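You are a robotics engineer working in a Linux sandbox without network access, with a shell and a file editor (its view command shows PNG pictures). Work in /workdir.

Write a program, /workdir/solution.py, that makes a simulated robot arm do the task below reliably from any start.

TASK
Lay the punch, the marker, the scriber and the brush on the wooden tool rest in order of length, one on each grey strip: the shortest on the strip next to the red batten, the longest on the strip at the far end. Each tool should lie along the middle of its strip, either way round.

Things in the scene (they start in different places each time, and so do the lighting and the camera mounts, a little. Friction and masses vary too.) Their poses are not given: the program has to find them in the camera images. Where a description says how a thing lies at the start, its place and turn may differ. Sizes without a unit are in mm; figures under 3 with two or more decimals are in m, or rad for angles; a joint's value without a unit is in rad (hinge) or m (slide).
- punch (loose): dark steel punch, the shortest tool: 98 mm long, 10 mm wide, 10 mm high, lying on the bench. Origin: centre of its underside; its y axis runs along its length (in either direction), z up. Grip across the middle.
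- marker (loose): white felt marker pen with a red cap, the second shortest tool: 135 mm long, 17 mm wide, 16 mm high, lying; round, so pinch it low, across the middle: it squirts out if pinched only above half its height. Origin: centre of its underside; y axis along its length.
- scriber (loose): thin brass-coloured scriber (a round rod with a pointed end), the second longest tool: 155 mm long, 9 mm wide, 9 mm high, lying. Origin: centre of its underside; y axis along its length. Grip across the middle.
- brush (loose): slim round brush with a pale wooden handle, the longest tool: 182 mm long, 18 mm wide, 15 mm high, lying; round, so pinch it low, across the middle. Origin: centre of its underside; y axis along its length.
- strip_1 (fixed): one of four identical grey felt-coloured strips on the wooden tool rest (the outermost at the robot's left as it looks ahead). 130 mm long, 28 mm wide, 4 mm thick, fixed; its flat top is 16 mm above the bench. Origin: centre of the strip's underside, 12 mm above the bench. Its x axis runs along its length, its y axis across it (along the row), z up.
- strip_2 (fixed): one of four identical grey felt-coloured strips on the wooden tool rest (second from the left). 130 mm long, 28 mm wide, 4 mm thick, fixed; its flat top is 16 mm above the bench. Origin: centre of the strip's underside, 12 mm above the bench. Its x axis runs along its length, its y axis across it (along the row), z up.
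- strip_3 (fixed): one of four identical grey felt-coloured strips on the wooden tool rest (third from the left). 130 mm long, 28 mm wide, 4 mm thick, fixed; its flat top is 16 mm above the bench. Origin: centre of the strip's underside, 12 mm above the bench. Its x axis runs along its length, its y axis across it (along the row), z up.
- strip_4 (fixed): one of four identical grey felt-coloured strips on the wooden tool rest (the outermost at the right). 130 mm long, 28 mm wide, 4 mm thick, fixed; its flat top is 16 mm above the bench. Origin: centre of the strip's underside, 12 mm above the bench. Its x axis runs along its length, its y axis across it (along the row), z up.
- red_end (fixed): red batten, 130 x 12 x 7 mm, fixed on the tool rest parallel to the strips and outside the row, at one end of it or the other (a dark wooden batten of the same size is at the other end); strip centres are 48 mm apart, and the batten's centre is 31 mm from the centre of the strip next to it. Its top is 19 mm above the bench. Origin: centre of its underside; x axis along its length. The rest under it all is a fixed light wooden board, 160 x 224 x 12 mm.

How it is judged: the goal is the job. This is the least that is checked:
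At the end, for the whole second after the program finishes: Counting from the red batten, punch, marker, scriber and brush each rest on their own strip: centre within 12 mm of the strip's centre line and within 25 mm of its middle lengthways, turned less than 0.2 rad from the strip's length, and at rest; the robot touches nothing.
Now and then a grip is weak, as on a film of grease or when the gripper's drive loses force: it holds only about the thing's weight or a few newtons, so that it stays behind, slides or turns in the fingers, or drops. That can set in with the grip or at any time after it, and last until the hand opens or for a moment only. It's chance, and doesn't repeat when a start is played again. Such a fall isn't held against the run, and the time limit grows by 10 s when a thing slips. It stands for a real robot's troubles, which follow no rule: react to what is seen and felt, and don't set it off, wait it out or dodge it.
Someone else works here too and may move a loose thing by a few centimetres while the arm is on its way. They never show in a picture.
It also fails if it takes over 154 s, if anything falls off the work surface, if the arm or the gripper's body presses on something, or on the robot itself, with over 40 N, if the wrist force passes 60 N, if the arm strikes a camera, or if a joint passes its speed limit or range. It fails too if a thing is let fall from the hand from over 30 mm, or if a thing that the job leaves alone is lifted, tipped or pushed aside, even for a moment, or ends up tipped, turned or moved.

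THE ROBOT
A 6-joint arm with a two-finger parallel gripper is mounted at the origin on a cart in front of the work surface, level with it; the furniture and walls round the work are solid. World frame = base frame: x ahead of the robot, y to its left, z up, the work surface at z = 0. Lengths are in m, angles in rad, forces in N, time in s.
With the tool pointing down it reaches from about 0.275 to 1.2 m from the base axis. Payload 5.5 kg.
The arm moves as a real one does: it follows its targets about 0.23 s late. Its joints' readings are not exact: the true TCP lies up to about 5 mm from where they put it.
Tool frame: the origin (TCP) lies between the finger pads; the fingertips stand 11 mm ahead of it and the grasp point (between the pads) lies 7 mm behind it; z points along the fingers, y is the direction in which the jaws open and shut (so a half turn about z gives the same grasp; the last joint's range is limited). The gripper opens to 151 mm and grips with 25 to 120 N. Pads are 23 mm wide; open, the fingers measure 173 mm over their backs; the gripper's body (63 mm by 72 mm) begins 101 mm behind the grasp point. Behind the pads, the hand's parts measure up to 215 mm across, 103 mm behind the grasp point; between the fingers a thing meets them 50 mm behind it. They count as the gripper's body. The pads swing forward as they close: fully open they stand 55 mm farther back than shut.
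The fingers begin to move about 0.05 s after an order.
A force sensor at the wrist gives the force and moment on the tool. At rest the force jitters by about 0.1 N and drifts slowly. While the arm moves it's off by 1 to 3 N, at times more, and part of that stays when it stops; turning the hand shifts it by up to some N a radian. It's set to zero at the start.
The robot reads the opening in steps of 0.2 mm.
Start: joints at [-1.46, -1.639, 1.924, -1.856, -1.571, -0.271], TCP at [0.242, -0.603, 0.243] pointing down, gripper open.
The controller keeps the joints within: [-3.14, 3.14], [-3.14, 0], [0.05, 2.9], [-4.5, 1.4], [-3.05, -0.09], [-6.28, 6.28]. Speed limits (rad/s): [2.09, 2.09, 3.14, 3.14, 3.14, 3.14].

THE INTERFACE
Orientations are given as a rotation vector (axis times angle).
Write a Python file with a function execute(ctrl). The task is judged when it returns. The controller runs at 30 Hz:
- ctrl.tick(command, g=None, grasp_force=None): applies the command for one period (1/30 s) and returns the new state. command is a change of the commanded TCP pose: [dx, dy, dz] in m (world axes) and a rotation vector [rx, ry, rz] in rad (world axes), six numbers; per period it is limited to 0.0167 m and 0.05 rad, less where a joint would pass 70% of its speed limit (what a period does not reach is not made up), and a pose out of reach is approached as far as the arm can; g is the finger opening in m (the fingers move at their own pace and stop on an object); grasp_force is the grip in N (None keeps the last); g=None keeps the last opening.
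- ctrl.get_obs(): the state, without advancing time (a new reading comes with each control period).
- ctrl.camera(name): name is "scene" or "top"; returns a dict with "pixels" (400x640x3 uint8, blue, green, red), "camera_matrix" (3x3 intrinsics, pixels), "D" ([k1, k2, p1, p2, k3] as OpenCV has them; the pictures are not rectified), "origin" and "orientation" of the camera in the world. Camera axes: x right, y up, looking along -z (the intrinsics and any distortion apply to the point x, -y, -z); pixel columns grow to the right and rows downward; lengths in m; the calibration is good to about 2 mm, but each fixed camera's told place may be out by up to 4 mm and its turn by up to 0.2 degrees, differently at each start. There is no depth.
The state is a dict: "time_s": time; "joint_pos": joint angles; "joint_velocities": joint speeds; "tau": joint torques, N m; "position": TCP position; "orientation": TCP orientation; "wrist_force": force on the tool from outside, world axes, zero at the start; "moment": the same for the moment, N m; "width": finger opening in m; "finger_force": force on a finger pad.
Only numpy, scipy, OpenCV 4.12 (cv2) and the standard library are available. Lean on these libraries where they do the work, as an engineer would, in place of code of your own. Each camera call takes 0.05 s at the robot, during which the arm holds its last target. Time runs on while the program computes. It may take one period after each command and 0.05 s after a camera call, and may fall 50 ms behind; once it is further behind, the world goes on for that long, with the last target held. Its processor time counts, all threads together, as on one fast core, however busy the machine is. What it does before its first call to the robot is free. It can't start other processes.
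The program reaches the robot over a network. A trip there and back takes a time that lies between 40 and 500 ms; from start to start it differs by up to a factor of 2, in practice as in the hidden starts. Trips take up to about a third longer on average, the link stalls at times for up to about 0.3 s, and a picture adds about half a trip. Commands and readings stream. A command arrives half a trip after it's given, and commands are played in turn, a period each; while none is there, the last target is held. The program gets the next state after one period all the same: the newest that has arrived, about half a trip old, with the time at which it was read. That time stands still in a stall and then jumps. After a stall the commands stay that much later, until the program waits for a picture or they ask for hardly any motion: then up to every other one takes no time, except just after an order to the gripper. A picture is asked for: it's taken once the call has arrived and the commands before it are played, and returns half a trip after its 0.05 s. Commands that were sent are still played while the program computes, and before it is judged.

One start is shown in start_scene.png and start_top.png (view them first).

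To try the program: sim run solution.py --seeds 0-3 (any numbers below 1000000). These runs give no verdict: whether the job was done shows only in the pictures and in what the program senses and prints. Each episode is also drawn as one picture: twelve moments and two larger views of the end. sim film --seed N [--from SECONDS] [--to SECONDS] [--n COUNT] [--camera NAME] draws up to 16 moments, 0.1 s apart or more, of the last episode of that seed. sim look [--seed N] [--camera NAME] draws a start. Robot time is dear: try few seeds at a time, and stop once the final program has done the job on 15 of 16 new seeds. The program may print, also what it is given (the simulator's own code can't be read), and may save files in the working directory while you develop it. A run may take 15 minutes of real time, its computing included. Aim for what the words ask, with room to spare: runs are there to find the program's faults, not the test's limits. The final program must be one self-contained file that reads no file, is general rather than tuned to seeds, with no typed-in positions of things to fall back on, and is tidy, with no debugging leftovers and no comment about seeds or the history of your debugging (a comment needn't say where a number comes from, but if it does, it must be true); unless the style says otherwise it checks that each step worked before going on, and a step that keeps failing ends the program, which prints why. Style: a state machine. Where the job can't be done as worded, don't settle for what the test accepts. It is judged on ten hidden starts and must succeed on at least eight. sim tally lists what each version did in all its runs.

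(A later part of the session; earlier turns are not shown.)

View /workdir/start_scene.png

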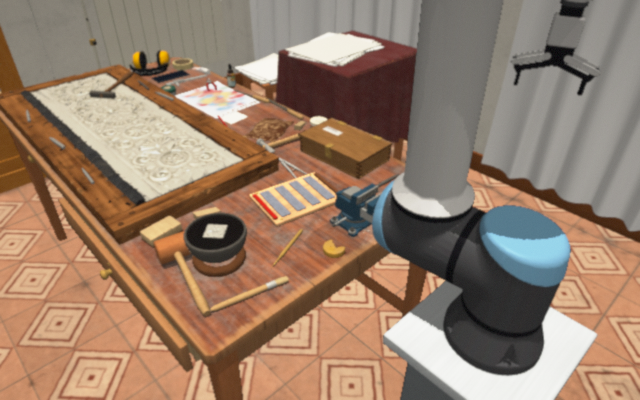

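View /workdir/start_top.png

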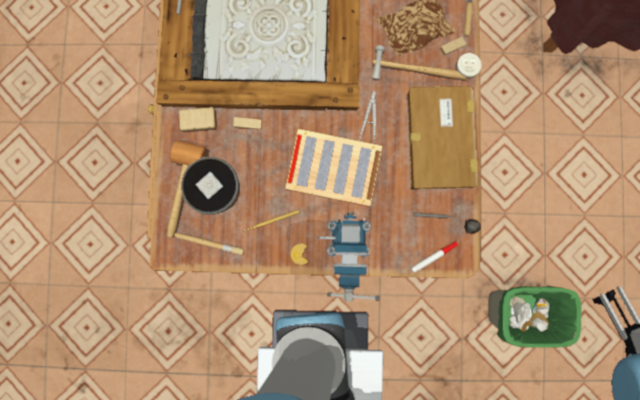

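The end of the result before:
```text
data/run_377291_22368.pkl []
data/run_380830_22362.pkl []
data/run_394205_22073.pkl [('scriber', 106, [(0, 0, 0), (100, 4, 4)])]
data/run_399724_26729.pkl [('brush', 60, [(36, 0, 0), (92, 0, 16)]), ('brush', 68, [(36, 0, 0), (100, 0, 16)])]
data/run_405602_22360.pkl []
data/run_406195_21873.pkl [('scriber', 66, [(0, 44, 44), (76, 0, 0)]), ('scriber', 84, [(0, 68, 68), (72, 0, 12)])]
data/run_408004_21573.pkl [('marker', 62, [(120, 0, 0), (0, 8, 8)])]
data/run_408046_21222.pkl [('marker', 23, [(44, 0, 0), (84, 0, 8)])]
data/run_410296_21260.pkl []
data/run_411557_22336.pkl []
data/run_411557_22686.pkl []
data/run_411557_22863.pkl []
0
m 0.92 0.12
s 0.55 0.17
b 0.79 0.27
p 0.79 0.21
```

```bash
cd /workdir && md5sum solution.py; sim run solution.py --seeds 500-503
```

```text
f04af1342202bee531d4064b4d9982d6  solution.py
seed 500: ran (82.68 s, 0.34 s of it while the program computed)
  peaks (forces smoothed over 0.04 s; joint_speed as a share of its limit): {'wrist_N': 23.51, 'joint_speed': 0.38}; upsets: ['punch was moved 22 mm at 2.3 s']
  printed:
      20.4 s  scriber: lies -0.4 mm off the centre line, -0.8 mm along, turned -0.01 rad
      39.6 s  brush: lies -0.3 mm off the centre line, 3.8 mm along, turned 0.02 rad
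      61.1 s  marker: lies 0.6 mm off the centre line, 0.9 mm along, turned 0.02 rad
      81.1 s  punch: lies -0.7 mm off the centre line, 1.3 mm along, turned 0.01 rad
      81.1 s  all four tools lie on their strips
seed 501: ran (106.47 s, 0.55 s of it while the program computed)
  peaks (forces smoothed over 0.04 s; joint_speed as a share of its limit): {'wrist_N': 19.42, 'joint_speed': 0.54}
  printed:
      20.6 s  marker: lies -2.7 mm off the centre line, 1.4 mm along, turned -0.02 rad
      42.3 s  brush: lies -0.5 mm off the centre line, 15.1 mm along, turned -0.04 rad
      62.3 s  scriber: lies -0.3 mm off the centre line, 3.8 mm along, turned 0.02 rad
      84.1 s  punch: lies -0.0 mm off the centre line, 4.2 mm along, turned -0.02 rad
     104.8 s  brush: lies 0.6 mm off the centre line, 4.2 mm along, turned -0.01 rad
     104.8 s  all four tools lie on their strips
seed 502: ran (79.23 s, 0.47 s of it while the program computed)
  peaks (forces smoothed over 0.04 s; joint_speed as a share of its limit): {'wrist_N': 22.11, 'joint_speed': 0.52}; upsets: ['punch was moved 20 mm at 11.2 s']
  printed:
      20.2 s  scriber: lies -0.7 mm off the centre line, -4.5 mm along, turned -0.01 rad
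      38.5 s  marker: lies 0.3 mm off the centre line, 1.6 mm along, turned 0.00 rad
      58.9 s  brush: lies 0.5 mm off the centre line, 1.3 mm along, turned -0.02 rad
      77.7 s  punch: lies -0.8 mm off the centre line, 0.3 mm along, turned -0.01 rad
      77.7 s  all four tools lie on their strips
seed 503: ran (77.58 s, 0.43 s of it while the program computed)
  peaks (forces smoothed over 0.04 s; joint_speed as a share of its limit): {'wrist_N': 20.44, 'joint_speed': 0.54}
  printed:
      18.6 s  marker: lies -2.4 mm off the centre line, 3.3 mm along, turned -0.03 rad
      36.1 s  punch: lies -0.9 mm off the centre line, 0.9 mm along, turned 0.00 rad
      44.7 s  scriber: the grip is weak, gripping again
      57.5 s  scriber: lies -0.2 mm off the centre line, 8.1 mm along, turned 0.01 rad
      76.1 s  brush: lies 0.3 mm off the centre line, -0.9 mm along, turned 0.01 rad
      76.1 s  all four tools lie on their strips
seed 500 drawn, picture: /workdir/pics/film_32_500.png
seed 501 drawn, picture: /workdir/pics/film_32_501.png
seed 502 drawn, picture: /workdir/pics/film_32_502.png
seed 503 drawn, picture: /workdir/pics/film_32_503.png
4 run
```

```bash
cd /workdir && cat > ends.py <<'E'
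import sys,glob,cv2,numpy as np,os
ims=[]
for s in sys.argv[1:]:
    f=max(glob.glob(f'pics/film_*_{s}.png'),key=os.path.getmtime); im=cv2.resize(cv2.imread(f)[760:1000,110:480],None,fx=2.3,fy=2.3,interpolation=cv2.INTER_CUBIC)
    cv2.putText(im,s,(5,25),0,.9,(255,255,255),2); ims.append(im)
if len(ims)%2: ims.append(ims[0]*0)
cv2.imwrite('a.png',np.vstack([np.hstack(ims[i:i+2]) for i in range(0,len(ims),2)]))
E
python3 ends.py 500 501 502 503
```

View /workdir/a.png

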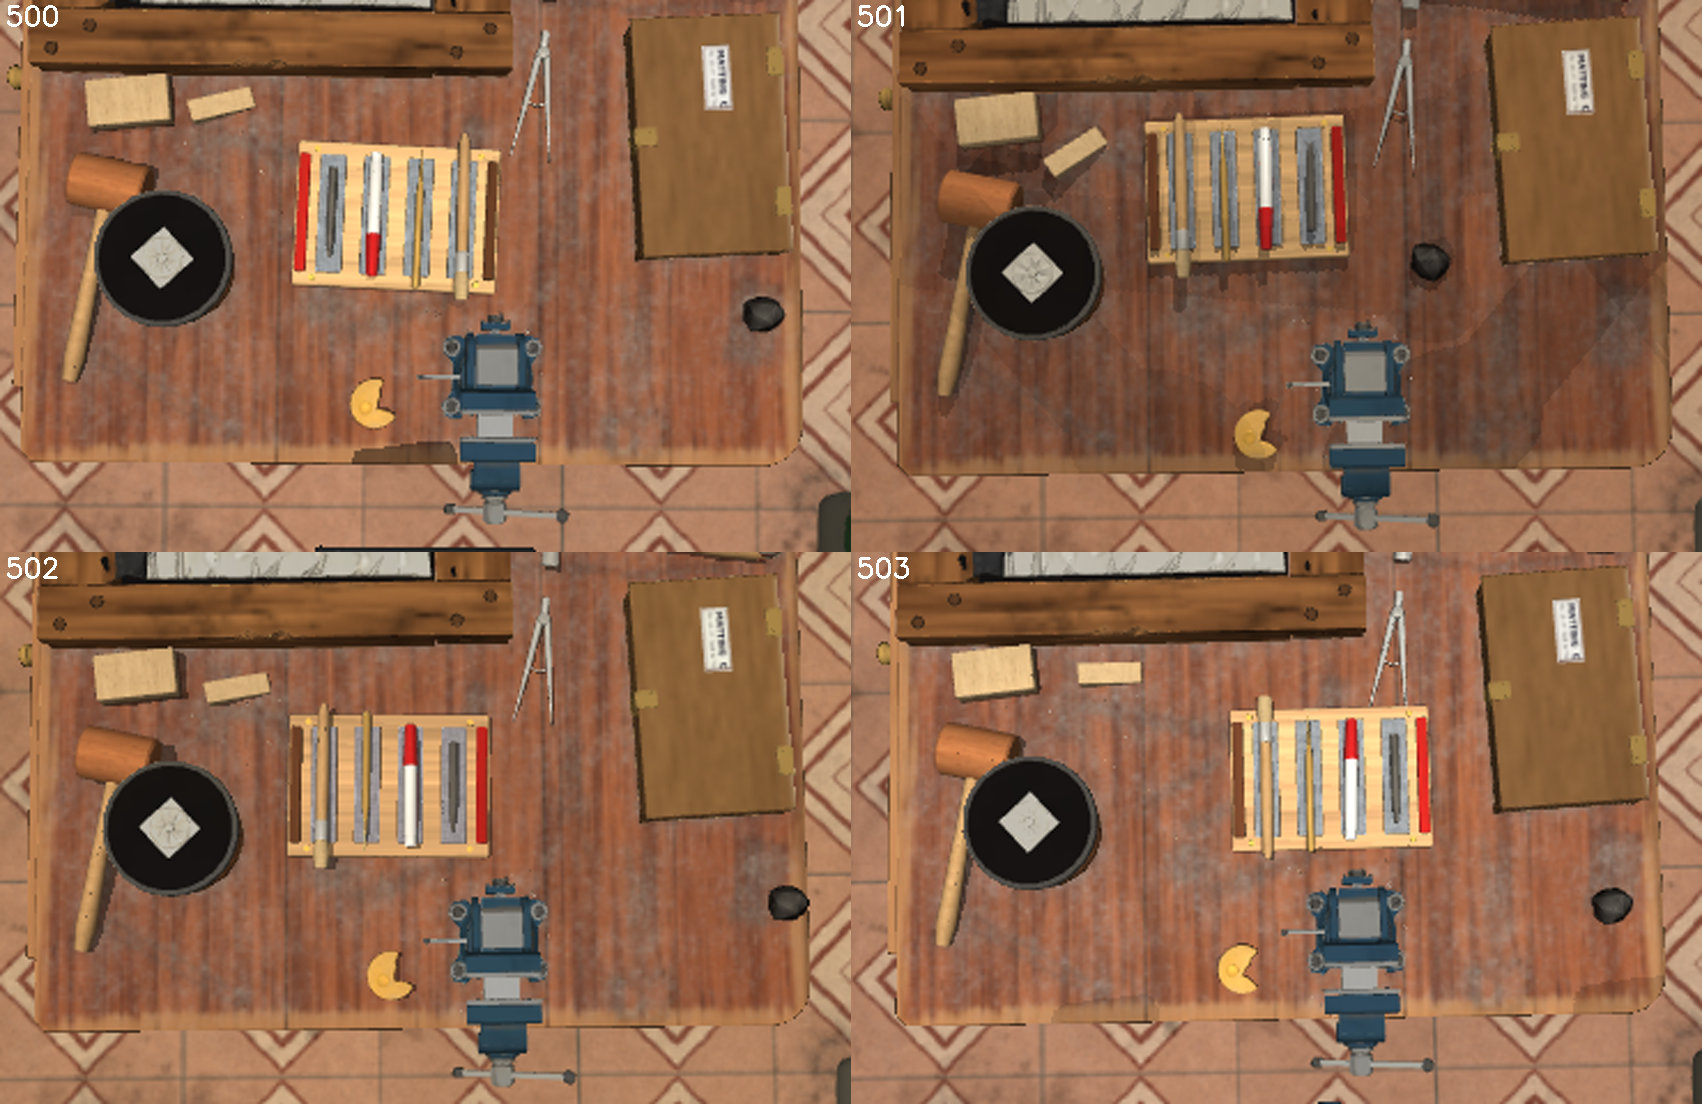

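```bash
cd /workdir && sim run solution.py --seeds 504-507; python3 ends.py 504 505 506 507
```

View /workdir/a.png

```text
seed 504: ran (88.83 s, 0.75 s of it while the program computed)
  peaks (forces smoothed over 0.04 s; joint_speed as a share of its limit): {'wrist_N': 20.49, 'joint_speed': 0.54}
  printed:
      19.5 s  scriber: lies -2.3 mm off the centre line, 3.1 mm along, turned 0.00 rad
      39.1 s  punch: lies -0.1 mm off the centre line, -1.2 mm along, turned -0.01 rad
      62.9 s  marker: lies 1.2 mm off the centre line, 1.8 mm along, turned 0.03 rad
      87.3 s  brush: lies -0.4 mm off the centre line, -0.6 mm along, turned -0.03 rad
      87.3 s  all four tools lie on their strips
seed 505: ran (96.04 s, 0.73 s of it while the program computed)
  peaks (forces smoothed over 0.04 s; joint_speed as a share of its limit): {'wrist_N': 22.78, 'joint_speed': 0.43}
  printed:
      19.4 s  marker: lies -5.9 mm off the centre line, -4.9 mm along, turned -0.01 rad
      38.2 s  scriber: lies -0.0 mm off the centre line, 0.2 mm along, turned 0.01 rad
      58.0 s  brush: lies 0.6 mm off the centre line, -1.0 mm along, turned 0.01 rad
      76.1 s  punch: lies -0.2 mm off the centre line, 1.4 mm along, turned 0.00 rad
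      94.5 s  marker: lies 0.5 mm off the centre line, -0.5 mm along, turned 0.02 rad
      94.5 s  all four tools lie on their strips
seed 506: ran (84.63 s, 0.77 s of it while the program computed)
  peaks (forces smoothed over 0.04 s; joint_speed as a share of its limit): {'wrist_N': 19.48, 'joint_speed': 0.54}; upsets: ['punch was moved 34 mm at 41.7 s']
  printed:
      19.7 s  marker: lies 0.8 mm off the centre line, 3.6 mm along, turned -0.01 rad
      38.8 s  scriber: lies -2.1 mm off the centre line, 4.3 mm along, turned 0.01 rad
      42.6 s  brush: the punch is no longer where it was
      64.3 s  punch: lies -1.1 mm off the centre line, 3.8 mm along, turned 0.01 rad
      83.1 s  brush: lies -0.2 mm off the centre line, -1.3 mm along, turned -0.01 rad
      83.1 s  all four tools lie on their strips
seed 507: ran (98.27 s, 0.48 s of it while the program computed)
  peaks (forces smoothed over 0.04 s; joint_speed as a share of its limit): {'wrist_N': 20.31, 'joint_speed': 0.54}
  printed:
      19.9 s  scriber: lies -5.5 mm off the centre line, 4.0 mm along, turned 0.01 rad
      37.7 s  marker: lies -1.5 mm off the centre line, 1.1 mm along, turned -0.01 rad
      58.0 s  punch: lies -0.5 mm off the centre line, -1.2 mm along, turned 0.00 rad
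      76.8 s  brush: lies 1.2 mm off the centre line, 0.4 mm along, turned 0.02 rad
      96.8 s  scriber: lies 0.1 mm off the centre line, -0.4 mm along, turned -0.00 rad
      96.8 s  all four tools lie on their strips
seed 504 drawn, picture: /workdir/pics/film_36_504.png
seed 505 drawn, picture: /workdir/pics/film_36_505.png
seed 506 drawn, picture: /workdir/pics/film_36_506.png
seed 507 drawn, picture: /workdir/pics/film_36_507.png
4 run
```

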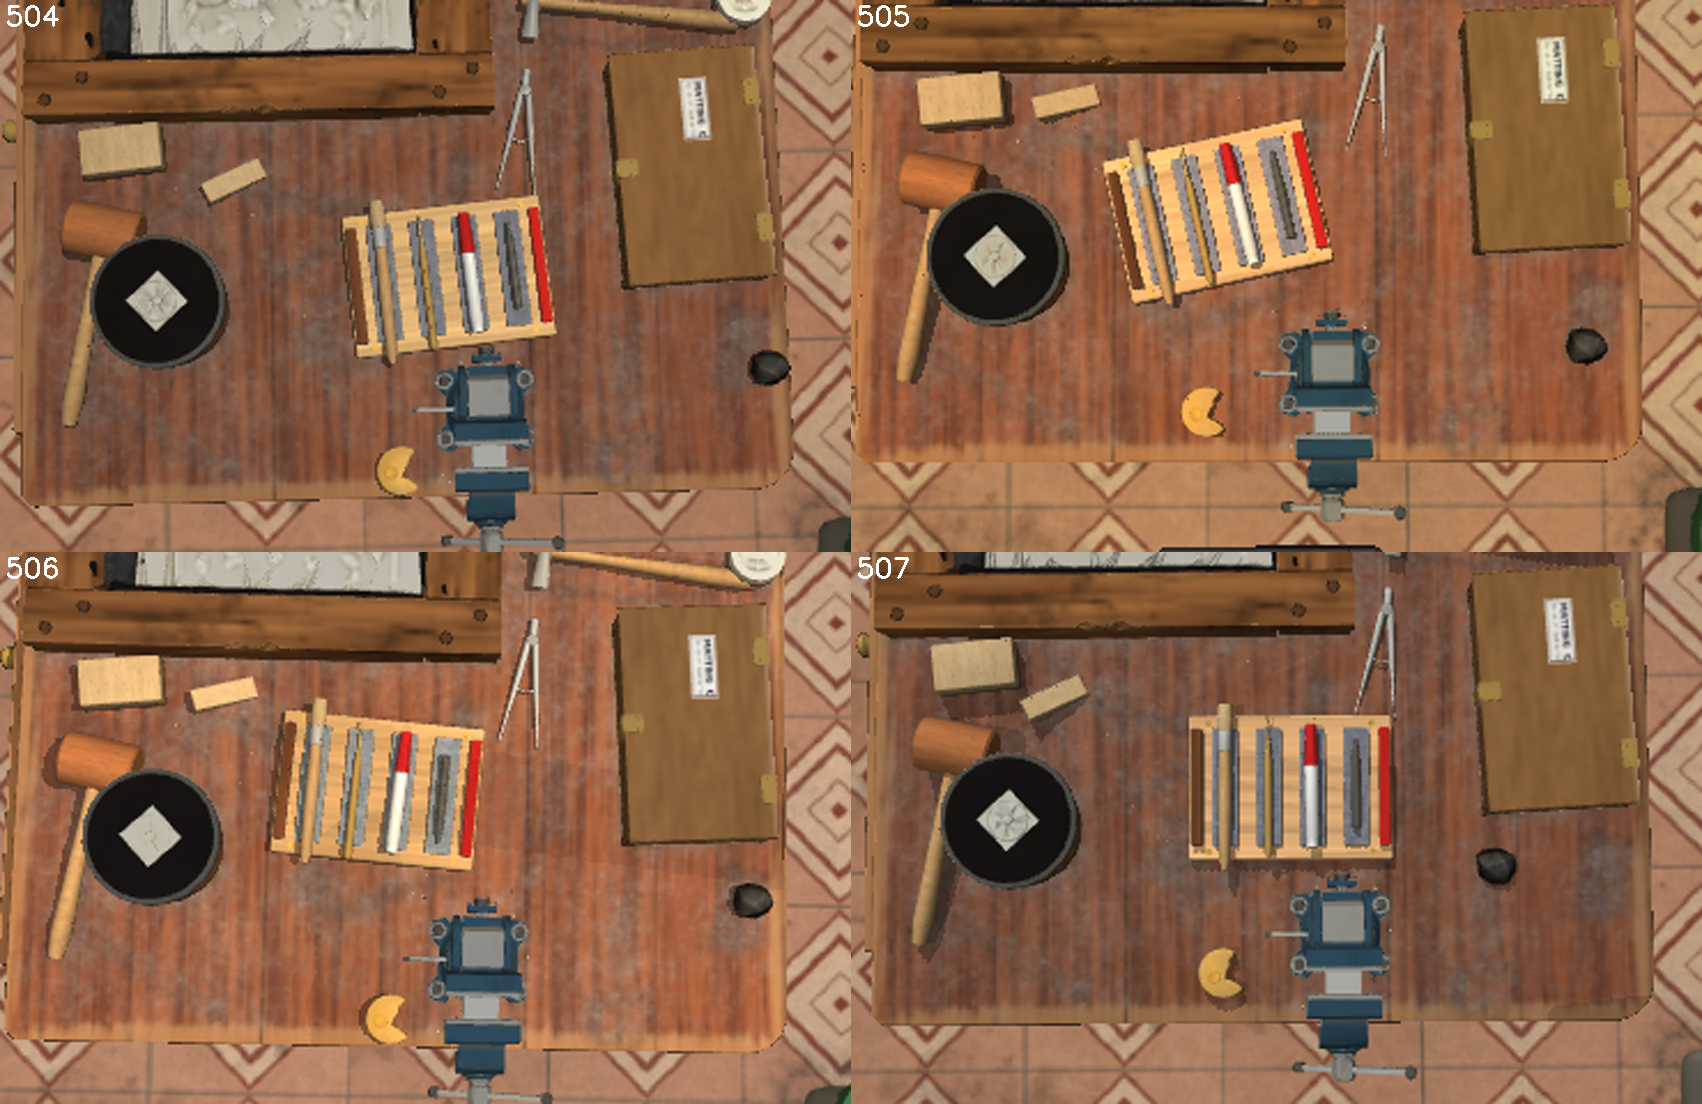

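```bash
cd /workdir && sim run solution.py --seeds 508-511; python3 ends.py 508 509 510 511
```

View /workdir/a.png

```text
seed 508: ran (81.45 s, 0.52 s of it while the program computed)
  peaks (forces smoothed over 0.04 s; joint_speed as a share of its limit): {'wrist_N': 24.45, 'joint_speed': 0.48}; upsets: ['punch was moved 34 mm at 42.5 s']
  printed:
      19.5 s  marker: lies -0.8 mm off the centre line, 10.8 mm along, turned -0.03 rad
      39.4 s  brush: lies -0.1 mm off the centre line, 1.4 mm along, turned 0.00 rad
      59.9 s  scriber: lies -0.6 mm off the centre line, -1.3 mm along, turned 0.01 rad
      79.8 s  punch: lies -1.0 mm off the centre line, 3.7 mm along, turned 0.00 rad
      79.8 s  all four tools lie on their strips
seed 509: ran (77.02 s, 0.82 s of it while the program computed)
  peaks (forces smoothed over 0.04 s; joint_speed as a share of its limit): {'wrist_N': 18.69, 'joint_speed': 0.54}
  printed:
      19.3 s  marker: lies 2.7 mm off the centre line, -4.2 mm along, turned -0.02 rad
      37.2 s  scriber: lies -0.3 mm off the centre line, -5.3 mm along, turned -0.01 rad
      57.3 s  punch: lies -0.8 mm off the centre line, -1.2 mm along, turned 0.00 rad
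      75.5 s  brush: lies 0.7 mm off the centre line, -3.0 mm along, turned -0.03 rad
      75.5 s  all four tools lie on their strips
seed 510: ran (91.18 s, 0.44 s of it while the program computed)
  peaks (forces smoothed over 0.04 s; joint_speed as a share of its limit): {'wrist_N': 24.77, 'joint_speed': 0.38}
  printed:
      19.5 s  marker: lies -5.9 mm off the centre line, -3.2 mm along, turned 0.04 rad
      37.3 s  scriber: lies -0.7 mm off the centre line, 0.2 mm along, turned 0.01 rad
      58.5 s  punch: lies -2.3 mm off the centre line, 2.4 mm along, turned 0.00 rad
      77.5 s  brush: lies -1.5 mm off the centre line, 5.3 mm along, turned -0.01 rad
      86.6 s  marker: it slipped out of the fingers
      89.7 s  all four tools lie on their strips
seed 511: ran (76.86 s, 0.54 s of it while the program computed)
  peaks (forces smoothed over 0.04 s; joint_speed as a share of its limit): {'wrist_N': 21.7, 'joint_speed': 0.51}
  printed:
      20.5 s  marker: lies -2.8 mm off the centre line, -5.4 mm along, turned -0.02 rad
      38.7 s  scriber: lies -0.2 mm off the centre line, -3.9 mm along, turned 0.00 rad
      56.7 s  brush: lies -0.2 mm off the centre line, -0.7 mm along, turned 0.02 rad
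      75.4 s  punch: lies -0.8 mm off the centre line, 1.0 mm along, turned -0.00 rad
      75.4 s  all four tools lie on their strips
seed 508 drawn, picture: /workdir/pics/film_40_508.png
seed 509 drawn, picture: /workdir/pics/film_40_509.png
seed 510 drawn, picture: /workdir/pics/film_40_510.png
seed 511 drawn, picture: /workdir/pics/film_40_511.png
4 run
```

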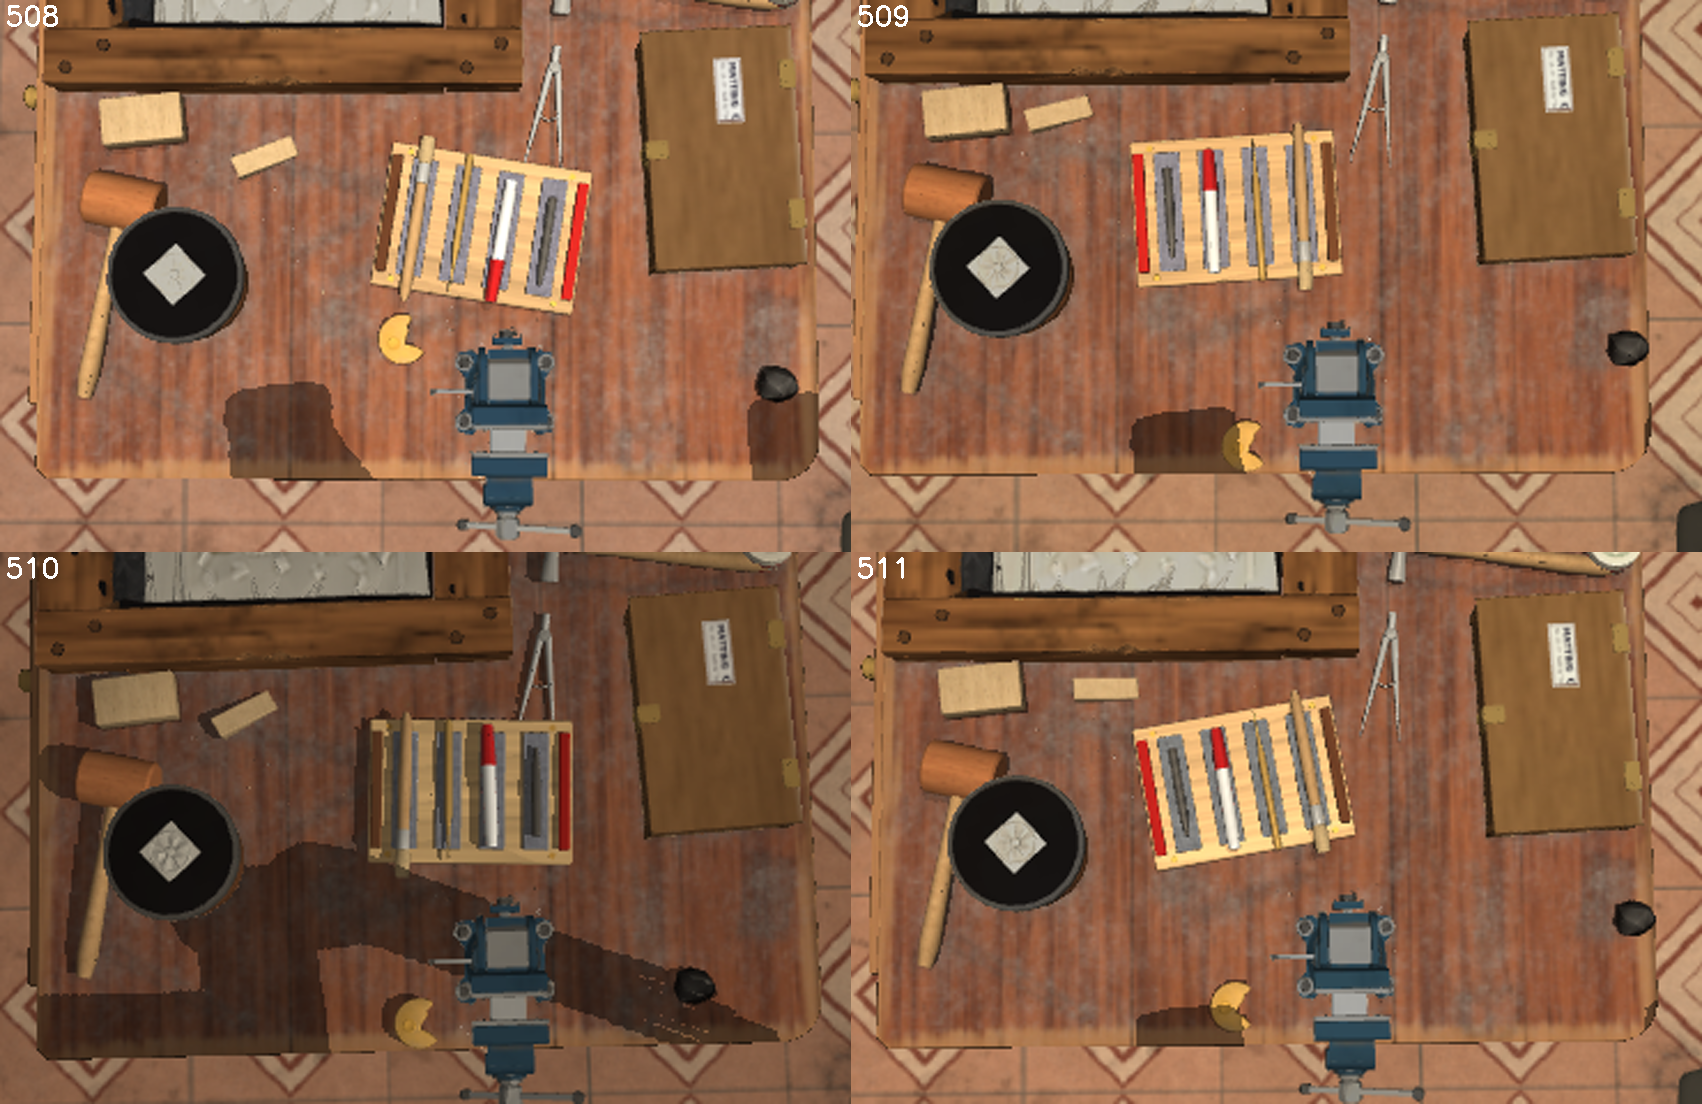

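```bash
cd /workdir && sim run solution.py --seeds 512-515; python3 ends.py 512 513 514 515; sim tally; md5sum solution.py
```

View /workdir/a.png

```text
seed 512: ran (77.93 s, 0.58 s of it while the program computed)
  peaks (forces smoothed over 0.04 s; joint_speed as a share of its limit): {'wrist_N': 25.34, 'joint_speed': 0.39}
  printed:
      19.7 s  scriber: lies 3.0 mm off the centre line, -1.3 mm along, turned -0.01 rad
      38.5 s  marker: lies 0.1 mm off the centre line, 0.4 mm along, turned -0.02 rad
      58.2 s  brush: lies 0.1 mm off the centre line, 1.8 mm along, turned -0.02 rad
      76.4 s  punch: lies -0.2 mm off the centre line, 0.0 mm along, turned 0.01 rad
      76.4 s  all four tools lie on their strips
seed 513: ran (93.27 s, 0.79 s of it while the program computed)
  peaks (forces smoothed over 0.04 s; joint_speed as a share of its limit): {'wrist_N': 26.04, 'joint_speed': 0.37}; upsets: ['punch was moved 31 mm at 1.9 s']
  printed:
       6.1 s  punch: the fingers came down on something
      28.4 s  brush: lies 1.9 mm off the centre line, 11.1 mm along, turned 0.02 rad
      47.0 s  marker: lies 0.8 mm off the centre line, 1.4 mm along, turned 0.01 rad
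      70.2 s  punch: lies 0.1 mm off the centre line, -0.5 mm along, turned -0.01 rad
      91.7 s  scriber: lies 1.8 mm off the centre line, 1.7 mm along, turned -0.02 rad
      91.7 s  all four tools lie on their strips
seed 514: ran (90.17 s, 0.53 s of it while the program computed)
  peaks (forces smoothed over 0.04 s; joint_speed as a share of its limit): {'wrist_N': 21.5, 'joint_speed': 0.39}
  printed:
      23.7 s  scriber: lies -1.7 mm off the centre line, 0.6 mm along, turned 0.01 rad
      43.5 s  marker: lies -0.1 mm off the centre line, 1.9 mm along, turned -0.01 rad
      63.5 s  punch: lies -0.4 mm off the centre line, -1.6 mm along, turned -0.01 rad
      88.6 s  brush: lies 0.1 mm off the centre line, 0.1 mm along, turned 0.00 rad
      88.6 s  all four tools lie on their strips
seed 515: ran (84.02 s, 0.51 s of it while the program computed)
  peaks (forces smoothed over 0.04 s; joint_speed as a share of its limit): {'wrist_N': 24.32, 'joint_speed': 0.54}
  printed:
      19.8 s  marker: lies 3.7 mm off the centre line, -1.1 mm along, turned 0.01 rad
      42.6 s  scriber: lies 0.9 mm off the centre line, 2.9 mm along, turned 0.00 rad
      49.9 s  brush: the grip is weak, gripping again
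      62.8 s  brush: lies 0.5 mm off the centre line, -1.6 mm along, turned 0.01 rad
      82.5 s  punch: lies -0.4 mm off the centre line, -3.0 mm along, turned 0.01 rad
      82.5 s  all four tools lie on their strips
seed 512 drawn, picture: /workdir/pics/film_44_512.png
seed 513 drawn, picture: /workdir/pics/film_44_513.png
seed 514 drawn, picture: /workdir/pics/film_44_514.png
seed 515 drawn, picture: /workdir/pics/film_44_515.png
4 run
versions 1-2: 4 runs
version 3, probe2.py: 1 runs, on seeds 0; peak wrist force 17 N, highest fall 0 mm, largest shift of a thing to be left alone 10 mm
version 4, probe3.py: 1 runs, on seeds 2; peak wrist force 64 N, highest fall 0 mm, largest shift of a thing to be left alone 0 mm
version 5, probe4.py: 1 runs, on seeds 2; peak wrist force 4 N, highest fall 0 mm, largest shift of a thing to be left alone 0 mm
version 6, devrun.py: 2 runs, on seeds 0-1; peak wrist force 26 N, highest fall 0 mm, largest shift of a thing to be left alone 0 mm
version 7, devrun.py: 3 runs, on seeds 47,72,84; peak wrist force 22 N, highest fall 0 mm, largest shift of a thing to be left alone 0 mm
version 8, devrun.py: 4 runs, on seeds 200-203; peak wrist force 23 N, highest fall 0 mm, largest shift of a thing to be left alone 0 mm
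version 9, devmis.py: 1 runs, on seeds 202; peak wrist force 23 N, highest fall 1 mm, largest shift of a thing to be left alone 0 mm
version 10, devmis.py: 1 runs, on seeds 202; peak wrist force 23 N, highest fall 0 mm, largest shift of a thing to be left alone 0 mm
version 11, solution.py: 4 runs, on seeds 300-303; peak wrist force 23 N, highest fall 0 mm, largest shift of a thing to be left alone 0 mm
version 12, solution.py: 5 runs, on seeds 302,400-403; peak wrist force 25 N, highest fall 1 mm, largest shift of a thing to be left alone 0 mm
version 13, devrun.py: 1 runs, on seeds 400; peak wrist force 20 N, highest fall 0 mm, largest shift of a thing to be left alone 0 mm
version 14, solution.py as it stands: 16 runs, on seeds 500-515; peak wrist force 26 N, highest fall 0 mm, largest shift of a thing to be left alone 0 mm
f04af1342202bee531d4064b4d9982d6  solution.py
```

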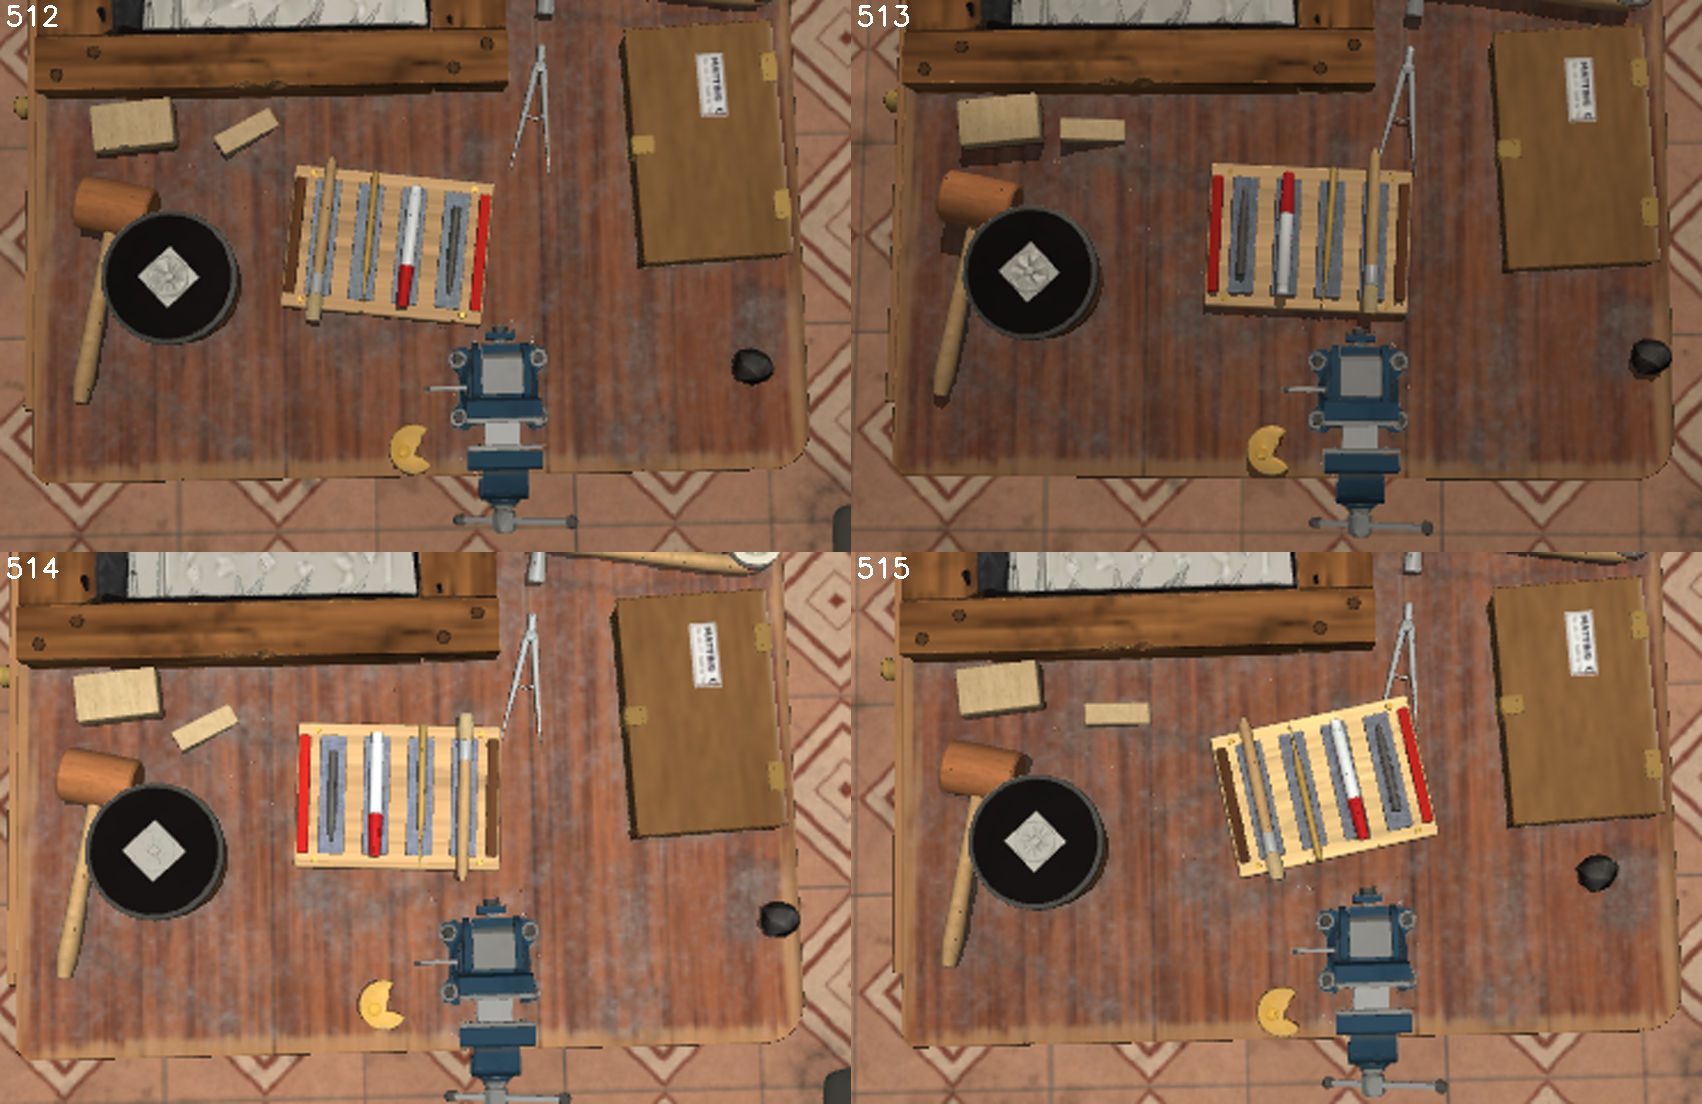

